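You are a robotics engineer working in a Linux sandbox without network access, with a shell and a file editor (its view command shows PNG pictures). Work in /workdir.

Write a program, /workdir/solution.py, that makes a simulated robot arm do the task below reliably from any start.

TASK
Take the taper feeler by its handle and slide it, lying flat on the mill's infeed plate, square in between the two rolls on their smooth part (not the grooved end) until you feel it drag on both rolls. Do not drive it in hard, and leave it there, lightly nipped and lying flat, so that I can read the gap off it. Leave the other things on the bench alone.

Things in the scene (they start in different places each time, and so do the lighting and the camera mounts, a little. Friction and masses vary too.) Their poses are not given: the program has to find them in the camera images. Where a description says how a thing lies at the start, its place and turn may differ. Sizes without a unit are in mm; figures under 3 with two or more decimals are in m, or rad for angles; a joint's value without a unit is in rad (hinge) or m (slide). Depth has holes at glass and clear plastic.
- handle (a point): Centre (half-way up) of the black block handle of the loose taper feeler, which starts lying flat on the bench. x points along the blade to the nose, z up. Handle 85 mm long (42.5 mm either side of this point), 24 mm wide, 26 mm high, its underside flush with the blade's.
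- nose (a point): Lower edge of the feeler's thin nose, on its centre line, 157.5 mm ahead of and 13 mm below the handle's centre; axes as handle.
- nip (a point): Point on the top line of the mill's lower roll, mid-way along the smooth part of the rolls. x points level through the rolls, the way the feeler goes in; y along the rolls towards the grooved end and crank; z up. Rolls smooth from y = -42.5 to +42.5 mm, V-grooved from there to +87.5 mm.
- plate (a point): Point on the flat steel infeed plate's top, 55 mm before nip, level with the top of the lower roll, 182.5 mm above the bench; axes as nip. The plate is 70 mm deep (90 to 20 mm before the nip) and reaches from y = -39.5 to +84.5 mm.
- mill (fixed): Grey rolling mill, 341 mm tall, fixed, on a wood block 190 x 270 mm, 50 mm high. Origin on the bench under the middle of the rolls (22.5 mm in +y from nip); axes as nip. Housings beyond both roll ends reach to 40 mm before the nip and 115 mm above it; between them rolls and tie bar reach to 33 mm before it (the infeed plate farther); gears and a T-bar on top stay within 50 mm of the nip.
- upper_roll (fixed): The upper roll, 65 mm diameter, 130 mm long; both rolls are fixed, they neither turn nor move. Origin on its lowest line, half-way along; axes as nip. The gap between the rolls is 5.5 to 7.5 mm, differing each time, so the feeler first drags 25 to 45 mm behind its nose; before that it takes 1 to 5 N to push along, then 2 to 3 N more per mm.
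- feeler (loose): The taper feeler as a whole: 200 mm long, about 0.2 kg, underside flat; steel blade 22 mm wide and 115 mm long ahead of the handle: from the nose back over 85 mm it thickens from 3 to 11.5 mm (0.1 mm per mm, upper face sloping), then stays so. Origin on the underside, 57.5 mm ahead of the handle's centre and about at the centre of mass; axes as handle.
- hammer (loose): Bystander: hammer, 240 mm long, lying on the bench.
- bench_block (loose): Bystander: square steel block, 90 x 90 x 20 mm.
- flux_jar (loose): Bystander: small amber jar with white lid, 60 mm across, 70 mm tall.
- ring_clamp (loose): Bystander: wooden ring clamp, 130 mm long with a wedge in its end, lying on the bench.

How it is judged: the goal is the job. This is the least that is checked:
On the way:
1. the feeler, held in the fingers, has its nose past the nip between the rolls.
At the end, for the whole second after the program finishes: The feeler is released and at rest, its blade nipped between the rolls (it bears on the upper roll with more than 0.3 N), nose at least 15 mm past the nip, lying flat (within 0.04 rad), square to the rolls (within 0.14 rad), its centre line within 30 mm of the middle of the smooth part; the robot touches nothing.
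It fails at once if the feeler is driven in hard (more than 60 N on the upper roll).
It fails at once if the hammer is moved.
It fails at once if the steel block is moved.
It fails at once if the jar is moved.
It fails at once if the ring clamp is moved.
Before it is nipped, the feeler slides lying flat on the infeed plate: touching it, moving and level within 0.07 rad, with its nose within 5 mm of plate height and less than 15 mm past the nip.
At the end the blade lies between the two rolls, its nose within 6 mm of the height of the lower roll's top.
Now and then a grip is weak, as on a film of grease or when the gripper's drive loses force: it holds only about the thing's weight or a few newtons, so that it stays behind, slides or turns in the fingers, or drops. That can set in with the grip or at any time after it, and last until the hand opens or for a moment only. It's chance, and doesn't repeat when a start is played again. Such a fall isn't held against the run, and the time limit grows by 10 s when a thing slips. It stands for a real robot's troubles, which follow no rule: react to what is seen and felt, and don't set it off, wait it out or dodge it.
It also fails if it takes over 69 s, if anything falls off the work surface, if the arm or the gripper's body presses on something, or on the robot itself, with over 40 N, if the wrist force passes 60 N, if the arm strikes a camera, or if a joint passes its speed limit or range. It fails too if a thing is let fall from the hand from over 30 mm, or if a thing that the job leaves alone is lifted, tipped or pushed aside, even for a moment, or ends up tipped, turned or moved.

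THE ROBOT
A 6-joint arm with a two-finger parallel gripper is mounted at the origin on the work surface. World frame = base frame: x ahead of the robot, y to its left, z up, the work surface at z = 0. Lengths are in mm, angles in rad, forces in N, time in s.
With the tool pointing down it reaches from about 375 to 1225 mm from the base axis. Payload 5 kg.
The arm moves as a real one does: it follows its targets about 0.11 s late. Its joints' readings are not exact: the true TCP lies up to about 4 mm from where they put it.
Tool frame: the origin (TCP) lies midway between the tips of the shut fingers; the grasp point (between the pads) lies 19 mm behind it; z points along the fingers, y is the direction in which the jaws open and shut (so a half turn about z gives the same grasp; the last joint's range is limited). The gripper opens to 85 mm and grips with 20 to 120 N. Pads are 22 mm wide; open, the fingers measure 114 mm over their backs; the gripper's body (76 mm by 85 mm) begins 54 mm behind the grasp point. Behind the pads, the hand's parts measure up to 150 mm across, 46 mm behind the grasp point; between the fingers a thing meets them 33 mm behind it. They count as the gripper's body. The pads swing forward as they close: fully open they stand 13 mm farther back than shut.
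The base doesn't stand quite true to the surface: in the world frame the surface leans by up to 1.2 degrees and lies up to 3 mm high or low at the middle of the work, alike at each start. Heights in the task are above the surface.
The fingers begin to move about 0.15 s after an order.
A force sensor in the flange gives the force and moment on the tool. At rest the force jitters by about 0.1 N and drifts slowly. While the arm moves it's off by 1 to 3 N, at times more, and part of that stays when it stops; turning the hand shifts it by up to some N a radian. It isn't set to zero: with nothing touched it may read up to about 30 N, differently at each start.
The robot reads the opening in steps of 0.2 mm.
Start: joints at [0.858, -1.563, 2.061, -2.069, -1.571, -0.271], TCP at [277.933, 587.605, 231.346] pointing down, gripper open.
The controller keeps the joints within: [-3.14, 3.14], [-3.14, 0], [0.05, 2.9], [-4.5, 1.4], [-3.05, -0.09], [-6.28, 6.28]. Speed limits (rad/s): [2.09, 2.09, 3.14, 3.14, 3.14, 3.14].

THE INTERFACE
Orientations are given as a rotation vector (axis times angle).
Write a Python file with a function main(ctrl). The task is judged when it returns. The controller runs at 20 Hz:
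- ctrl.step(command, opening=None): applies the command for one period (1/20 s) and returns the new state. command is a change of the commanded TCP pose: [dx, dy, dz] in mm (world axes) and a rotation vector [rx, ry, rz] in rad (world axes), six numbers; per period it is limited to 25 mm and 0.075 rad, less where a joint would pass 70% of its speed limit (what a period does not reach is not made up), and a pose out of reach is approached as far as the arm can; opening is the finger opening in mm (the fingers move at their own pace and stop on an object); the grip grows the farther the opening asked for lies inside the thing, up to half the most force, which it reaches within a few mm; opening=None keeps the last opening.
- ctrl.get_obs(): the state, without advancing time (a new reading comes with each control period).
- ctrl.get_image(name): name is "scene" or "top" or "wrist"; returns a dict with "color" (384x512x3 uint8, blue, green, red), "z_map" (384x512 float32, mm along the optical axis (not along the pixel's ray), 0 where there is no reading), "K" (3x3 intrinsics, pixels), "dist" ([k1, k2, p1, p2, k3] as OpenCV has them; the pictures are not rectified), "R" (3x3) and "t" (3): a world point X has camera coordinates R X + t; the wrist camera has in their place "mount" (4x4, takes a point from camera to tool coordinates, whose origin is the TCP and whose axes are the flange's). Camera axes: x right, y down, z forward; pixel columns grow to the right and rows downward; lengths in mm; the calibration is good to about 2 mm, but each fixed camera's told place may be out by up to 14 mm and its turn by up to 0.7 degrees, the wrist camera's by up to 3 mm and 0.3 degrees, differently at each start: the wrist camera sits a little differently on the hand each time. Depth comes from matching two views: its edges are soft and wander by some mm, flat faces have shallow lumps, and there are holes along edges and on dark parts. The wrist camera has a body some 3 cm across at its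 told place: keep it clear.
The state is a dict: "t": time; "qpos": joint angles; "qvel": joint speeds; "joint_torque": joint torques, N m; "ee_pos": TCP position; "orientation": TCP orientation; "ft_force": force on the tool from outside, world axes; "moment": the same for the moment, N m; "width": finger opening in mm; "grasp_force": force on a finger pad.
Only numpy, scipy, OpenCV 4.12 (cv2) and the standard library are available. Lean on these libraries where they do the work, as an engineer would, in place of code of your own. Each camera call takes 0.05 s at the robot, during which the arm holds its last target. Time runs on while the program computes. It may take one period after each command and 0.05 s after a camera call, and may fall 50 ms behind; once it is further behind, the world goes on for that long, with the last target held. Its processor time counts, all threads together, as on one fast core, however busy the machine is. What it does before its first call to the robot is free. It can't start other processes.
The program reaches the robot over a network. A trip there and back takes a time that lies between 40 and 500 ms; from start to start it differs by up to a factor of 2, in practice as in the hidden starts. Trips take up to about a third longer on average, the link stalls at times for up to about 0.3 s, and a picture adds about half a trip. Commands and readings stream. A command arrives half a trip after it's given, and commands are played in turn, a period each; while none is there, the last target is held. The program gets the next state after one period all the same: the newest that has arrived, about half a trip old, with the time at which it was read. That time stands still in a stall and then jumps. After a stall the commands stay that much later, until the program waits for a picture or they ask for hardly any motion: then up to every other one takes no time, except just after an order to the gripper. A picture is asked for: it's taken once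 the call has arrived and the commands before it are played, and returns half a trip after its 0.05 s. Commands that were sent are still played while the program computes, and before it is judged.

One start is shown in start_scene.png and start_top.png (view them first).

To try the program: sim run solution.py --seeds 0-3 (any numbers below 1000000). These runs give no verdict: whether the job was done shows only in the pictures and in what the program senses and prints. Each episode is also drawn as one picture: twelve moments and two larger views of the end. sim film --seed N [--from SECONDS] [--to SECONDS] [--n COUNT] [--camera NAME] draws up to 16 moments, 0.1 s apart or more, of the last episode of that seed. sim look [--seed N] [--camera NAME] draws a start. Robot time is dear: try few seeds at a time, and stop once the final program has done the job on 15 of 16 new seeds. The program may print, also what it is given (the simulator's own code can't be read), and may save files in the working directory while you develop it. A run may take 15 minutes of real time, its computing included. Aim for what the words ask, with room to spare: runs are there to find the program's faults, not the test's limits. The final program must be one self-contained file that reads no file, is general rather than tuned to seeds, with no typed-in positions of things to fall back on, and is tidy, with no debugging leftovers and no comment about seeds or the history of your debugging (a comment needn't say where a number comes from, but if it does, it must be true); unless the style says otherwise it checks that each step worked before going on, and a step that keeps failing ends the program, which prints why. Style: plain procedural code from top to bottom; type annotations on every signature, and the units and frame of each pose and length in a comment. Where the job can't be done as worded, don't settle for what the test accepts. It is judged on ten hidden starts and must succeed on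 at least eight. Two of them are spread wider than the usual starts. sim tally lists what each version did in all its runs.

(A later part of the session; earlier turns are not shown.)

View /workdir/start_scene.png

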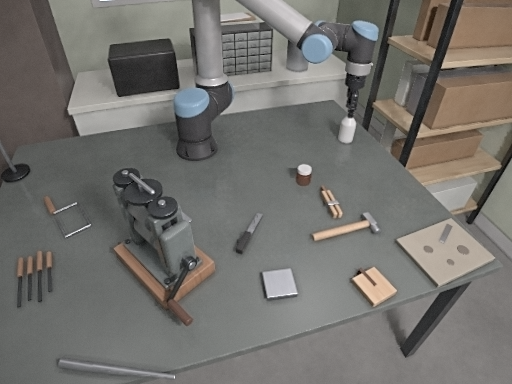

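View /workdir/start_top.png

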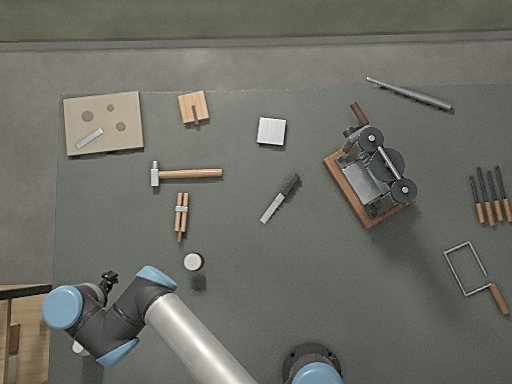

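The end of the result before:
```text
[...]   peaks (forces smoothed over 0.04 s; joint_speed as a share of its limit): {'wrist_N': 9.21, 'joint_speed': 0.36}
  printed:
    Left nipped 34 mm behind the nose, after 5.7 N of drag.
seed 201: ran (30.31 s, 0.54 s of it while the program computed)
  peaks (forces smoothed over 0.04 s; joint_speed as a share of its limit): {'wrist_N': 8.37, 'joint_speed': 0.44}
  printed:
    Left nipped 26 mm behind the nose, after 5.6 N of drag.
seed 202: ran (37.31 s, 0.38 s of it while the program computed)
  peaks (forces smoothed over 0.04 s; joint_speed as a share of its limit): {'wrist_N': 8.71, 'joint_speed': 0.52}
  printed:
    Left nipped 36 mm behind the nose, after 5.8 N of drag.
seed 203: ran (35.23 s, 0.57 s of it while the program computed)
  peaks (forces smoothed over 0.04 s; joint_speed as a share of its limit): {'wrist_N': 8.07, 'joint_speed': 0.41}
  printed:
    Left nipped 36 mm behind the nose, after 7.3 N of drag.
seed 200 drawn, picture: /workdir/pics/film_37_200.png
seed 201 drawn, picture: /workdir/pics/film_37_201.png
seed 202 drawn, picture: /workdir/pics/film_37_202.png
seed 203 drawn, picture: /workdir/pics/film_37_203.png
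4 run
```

```bash
cd /workdir; sim run solution.py --seeds 204-209 | grep -v drawn
```

View /workdir/pics/film_37_202.png

```text
seed 204: ran (31.65 s, 0.68 s of it while the program computed)
  peaks (forces smoothed over 0.04 s; joint_speed as a share of its limit): {'wrist_N': 8.32, 'joint_speed': 0.45}
  printed:
    Left nipped 26 mm behind the nose, after 5.8 N of drag.
seed 205: ran (33.05 s, 0.47 s of it while the program computed)
  peaks (forces smoothed over 0.04 s; joint_speed as a share of its limit): {'wrist_N': 7.68, 'joint_speed': 0.38}
  printed:
    Left nipped 34 mm behind the nose, after 5.6 N of drag.
seed 206: ran (37.45 s, 0.52 s of it while the program computed)
  peaks (forces smoothed over 0.04 s; joint_speed as a share of its limit): {'wrist_N': 6.92, 'joint_speed': 0.47}
  printed:
    Left nipped 42 mm behind the nose, after 6.0 N of drag.
seed 207: ran (37.69 s, 0.5 s of it while the program computed)
  peaks (forces smoothed over 0.04 s; joint_speed as a share of its limit): {'wrist_N': 7.67, 'joint_speed': 0.64}
  printed:
    Left nipped 41 mm behind the nose, after 5.9 N of drag.
seed 208: ran (38.8 s, 0.53 s of it while the program computed)
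  peaks (forces smoothed over 0.04 s; joint_speed as a share of its limit): {'wrist_N': 8.81, 'joint_speed': 0.42}
  printed:
    The grip did not hold: gripping again.
    Left nipped 42 mm behind the nose, after 5.0 N of drag.
seed 209: ran (33.4 s, 0.46 s of it while the program computed)
  peaks (forces smoothed over 0.04 s; joint_speed as a share of its limit): {'wrist_N': 8.15, 'joint_speed': 0.3}
  printed:
    Left nipped 39 mm behind the nose, after 6.5 N of drag.
6 run
```

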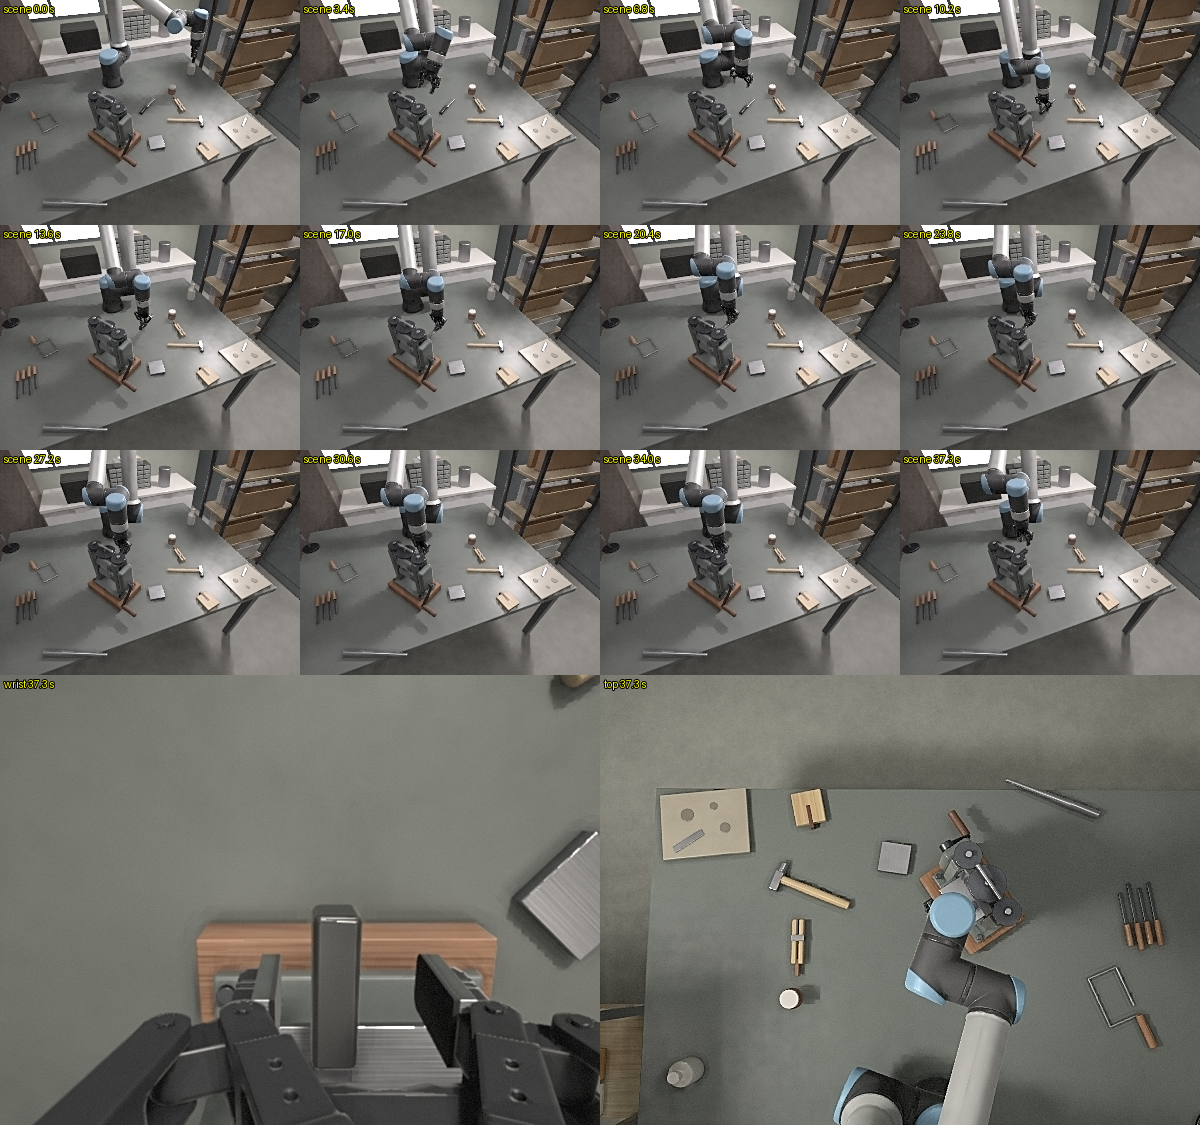

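```bash
cd /workdir; cat > audit.py <<'E'
exec(open('/workdir/solution.py').read().replace('def main(','def job('))
def main(ctrl):
    global fit_nip
    f=fit_nip;keep=[]
    def g(*a):keep.append(f(*a));return keep[0]
    fit_nip=g;job(ctrl);nip=keep[0];h=hand_pose(ctrl.get_obs())
    move(ctrl,nip@frame(-150,0,90,0,-.6),opening=85);cv2.imwrite('/workdir/m.png',cv2.resize(ctrl.get_image('wrist')['color'],None,fx=2,fy=2))
    move(ctrl,h,opening=50);move(ctrl,h@frame(40,0,-60),speed=60);z=rest(ctrl,5);set_fingers(ctrl,10)
    print([round(float((ctrl.step(np.r_[-.08*nip[:3,0],0,0,0]+np.r_[0,0,.006,0,0,0])['ft_force']-z[:3])@nip[:3,0]),1) for _ in range(60)])
    set_fingers(ctrl,50)
E
sim run audit.py --seeds 208 | grep -v drawn; sim run solution.py --seeds 210-215 | grep -v drawn
```

View /workdir/m.png

```text
seed 208: ran (40.75 s, 0.5 s of it while the program computed)
  peaks (forces smoothed over 0.04 s; joint_speed as a share of its limit): {'wrist_N': 8.15, 'joint_speed': 0.42}
  printed:
    Left nipped 42 mm behind the nose, after 6.4 N of drag.
    [-1.6, -1.5, -1.5, -0.9, 0.2, 1.5, 2.4, 3.4, 4.4, 3.9, 3.3, 2.9, 2.6, 2.0, 1.9, 1.1, 1.1, 0.6, 0.7, 1.0, 0.6, 0.8, 0.9, 0.6, 0.7, 0.7, 0.5, 0.5, 0.6, 0.5, 0.5, 0.5, 0.7, 0.5, 0.5, 0.5, 0.6, 0.5, 0.7, 0.5, 0.3, 0.4, 0.4, 0.3, 0.5, 0.4, 0.6, 0.6, 0.7, 0.8, 0.8, 0.6, 0.7, 0.7, 0.7, 0.4, 0.7, 0.6, 0.6, 0.6]
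1 run
seed 210: ran (36.34 s, 0.45 s of it while the program computed)
  peaks (forces smoothed over 0.04 s; joint_speed as a share of its limit): {'wrist_N': 7.68, 'joint_speed': 0.45}
  printed:
    Left nipped 35 mm behind the nose, after 6.9 N of drag.
seed 211: ran (33.0 s, 0.51 s of it while the program computed)
  peaks (forces smoothed over 0.04 s; joint_speed as a share of its limit): {'wrist_N': 8.33, 'joint_speed': 0.45}
  printed:
    Left nipped 42 mm behind the nose, after 5.3 N of drag.
seed 212: ran (34.98 s, 0.59 s of it while the program computed)
  peaks (forces smoothed over 0.04 s; joint_speed as a share of its limit): {'wrist_N': 8.66, 'joint_speed': 0.67}
  printed:
    Left nipped 46 mm behind the nose, after 4.9 N of drag.
seed 213: ran (32.75 s, 0.56 s of it while the program computed)
  peaks (forces smoothed over 0.04 s; joint_speed as a share of its limit): {'wrist_N': 8.98, 'joint_speed': 0.38}
  printed:
    Left nipped 43 mm behind the nose, after 6.1 N of drag.
seed 214: ran (46.6 s, 0.42 s of it while the program computed)
  peaks (forces smoothed over 0.04 s; joint_speed as a share of its limit): {'wrist_N': 21.16, 'joint_speed': 0.59}
  printed:
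    The grip did not hold: gripping again.
    Left nipped 42 mm behind the nose, after 5.5 N of drag.
seed 215: ran (36.33 s, 0.3 s of it while the program computed)
  peaks (forces smoothed over 0.04 s; joint_speed as a share of its limit): {'wrist_N': 7.84, 'joint_speed': 0.56}
  printed:
    Left nipped 33 mm behind the nose, after 6.7 N of drag.
6 run
```

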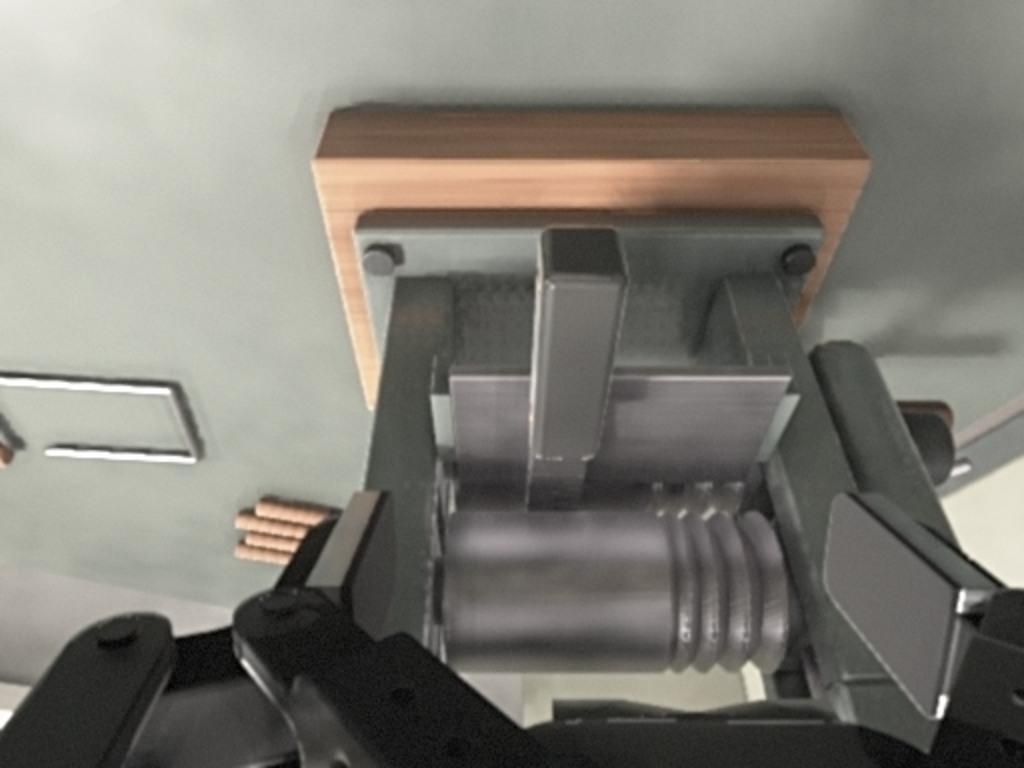

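```bash
cd /workdir; sim run solution.py --seeds 102 | grep -v drawn; sim film --seed 214 --from 8 --to 18 --n 16 --camera wrist; sim tally | tail -30; python3 - <<'E'
import cv2,glob,numpy as np
a=[]
for s in range(200,216):
    f=sorted(glob.glob(f'pics/film_*_{s}.png'),key=lambda p:int(p.split('_')[1]))[0];i=cv2.imread(f)
    p,q=i[:225,:300],i[450:675,900:1200]
    g=lambda x:cv2.cvtColor(x,cv2.COLOR_BGR2GRAY)
    a.append(cv2.resize(np.dstack([g(q),g(q),g(p)])[60:200,90:270],None,fx=2.5,fy=2.5))
cv2.imwrite('m.png',np.vstack([np.hstack(a[k:k+4]) for k in range(0,16,4)]))
E
```

View /workdir/m.png

View /workdir/pics/part_6_214.png

```text
seed 102: ran (55.85 s, 0.51 s of it while the program computed)
  peaks (forces smoothed over 0.04 s; joint_speed as a share of its limit): {'wrist_N': 7.78, 'joint_speed': 0.52}
  printed:
    The handle is too near the mill for an upright grip: moving the feeler first.
    Left nipped 41 mm behind the nose, after 6.2 N of drag.
1 run
picture: /workdir/pics/part_6_214.png
version 1, grab.py: 12 runs, on seeds 0-5,7-8,102,107,117,121; peak wrist force 0 N, highest fall 0 mm, largest shift of a thing to be left alone 0 mm
version 2, cap.py: 2 runs, on seeds 1-2; peak wrist force 4 N, highest fall 0 mm, largest shift of a thing to be left alone 0 mm
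version 3, rec.py: 8 runs, on seeds 1-4,102,117; peak wrist force 33 N, highest fall 0 mm, largest shift of a thing to be left alone 0 mm
version 4, fault.py: 2 runs, on seeds 5-6; peak wrist force 8 N, highest fall 146 mm, largest shift of a thing to be left alone 0 mm
version 5, fault.py: 3 runs, on seeds 7-8; peak wrist force 26 N, highest fall 53 mm, largest shift of a thing to be left alone 0 mm
version 6, fault.py: 6 runs, on seeds 8-12; peak wrist force 19 N, highest fall 0 mm, largest shift of a thing to be left alone 0 mm
version 7, solution.py as it stands: 17 runs, on seeds 102,200-215; peak wrist force 21 N, highest fall 0 mm, largest shift of a thing to be left alone 0 mm
version 8, audit.py: 1 runs, on seeds 208; peak wrist force 8 N, highest fall 0 mm, largest shift of a thing to be left alone 0 mm
```

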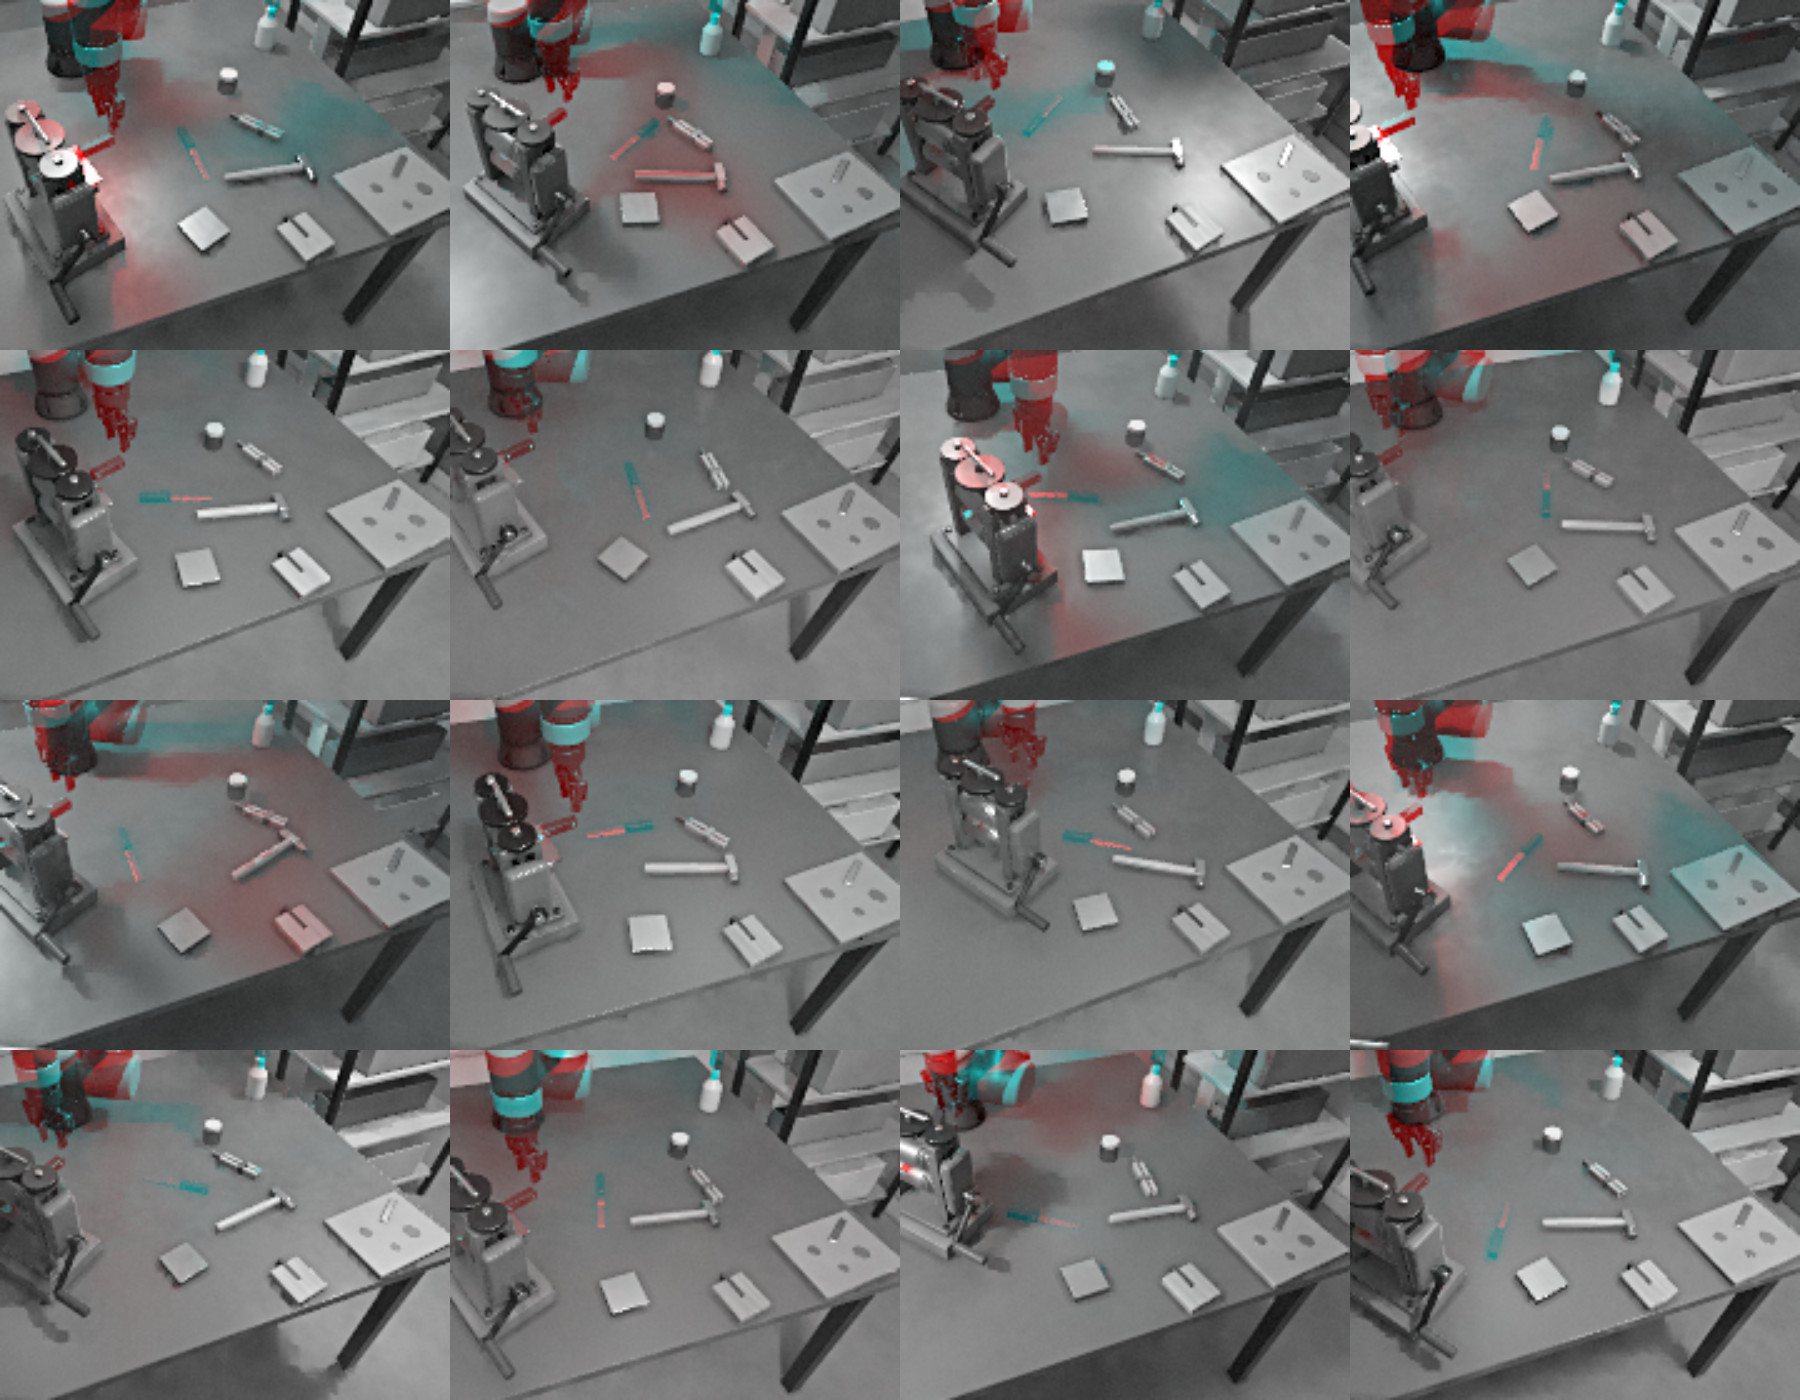

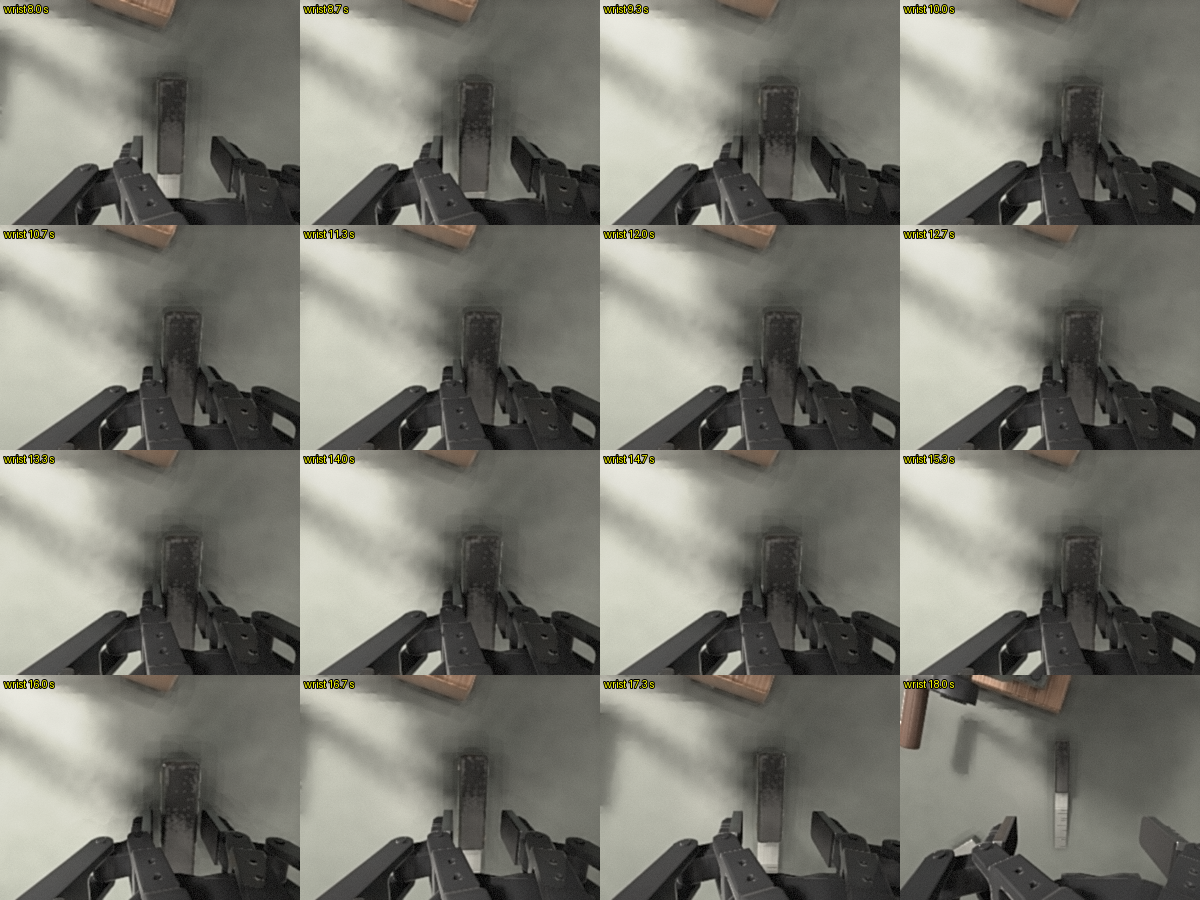

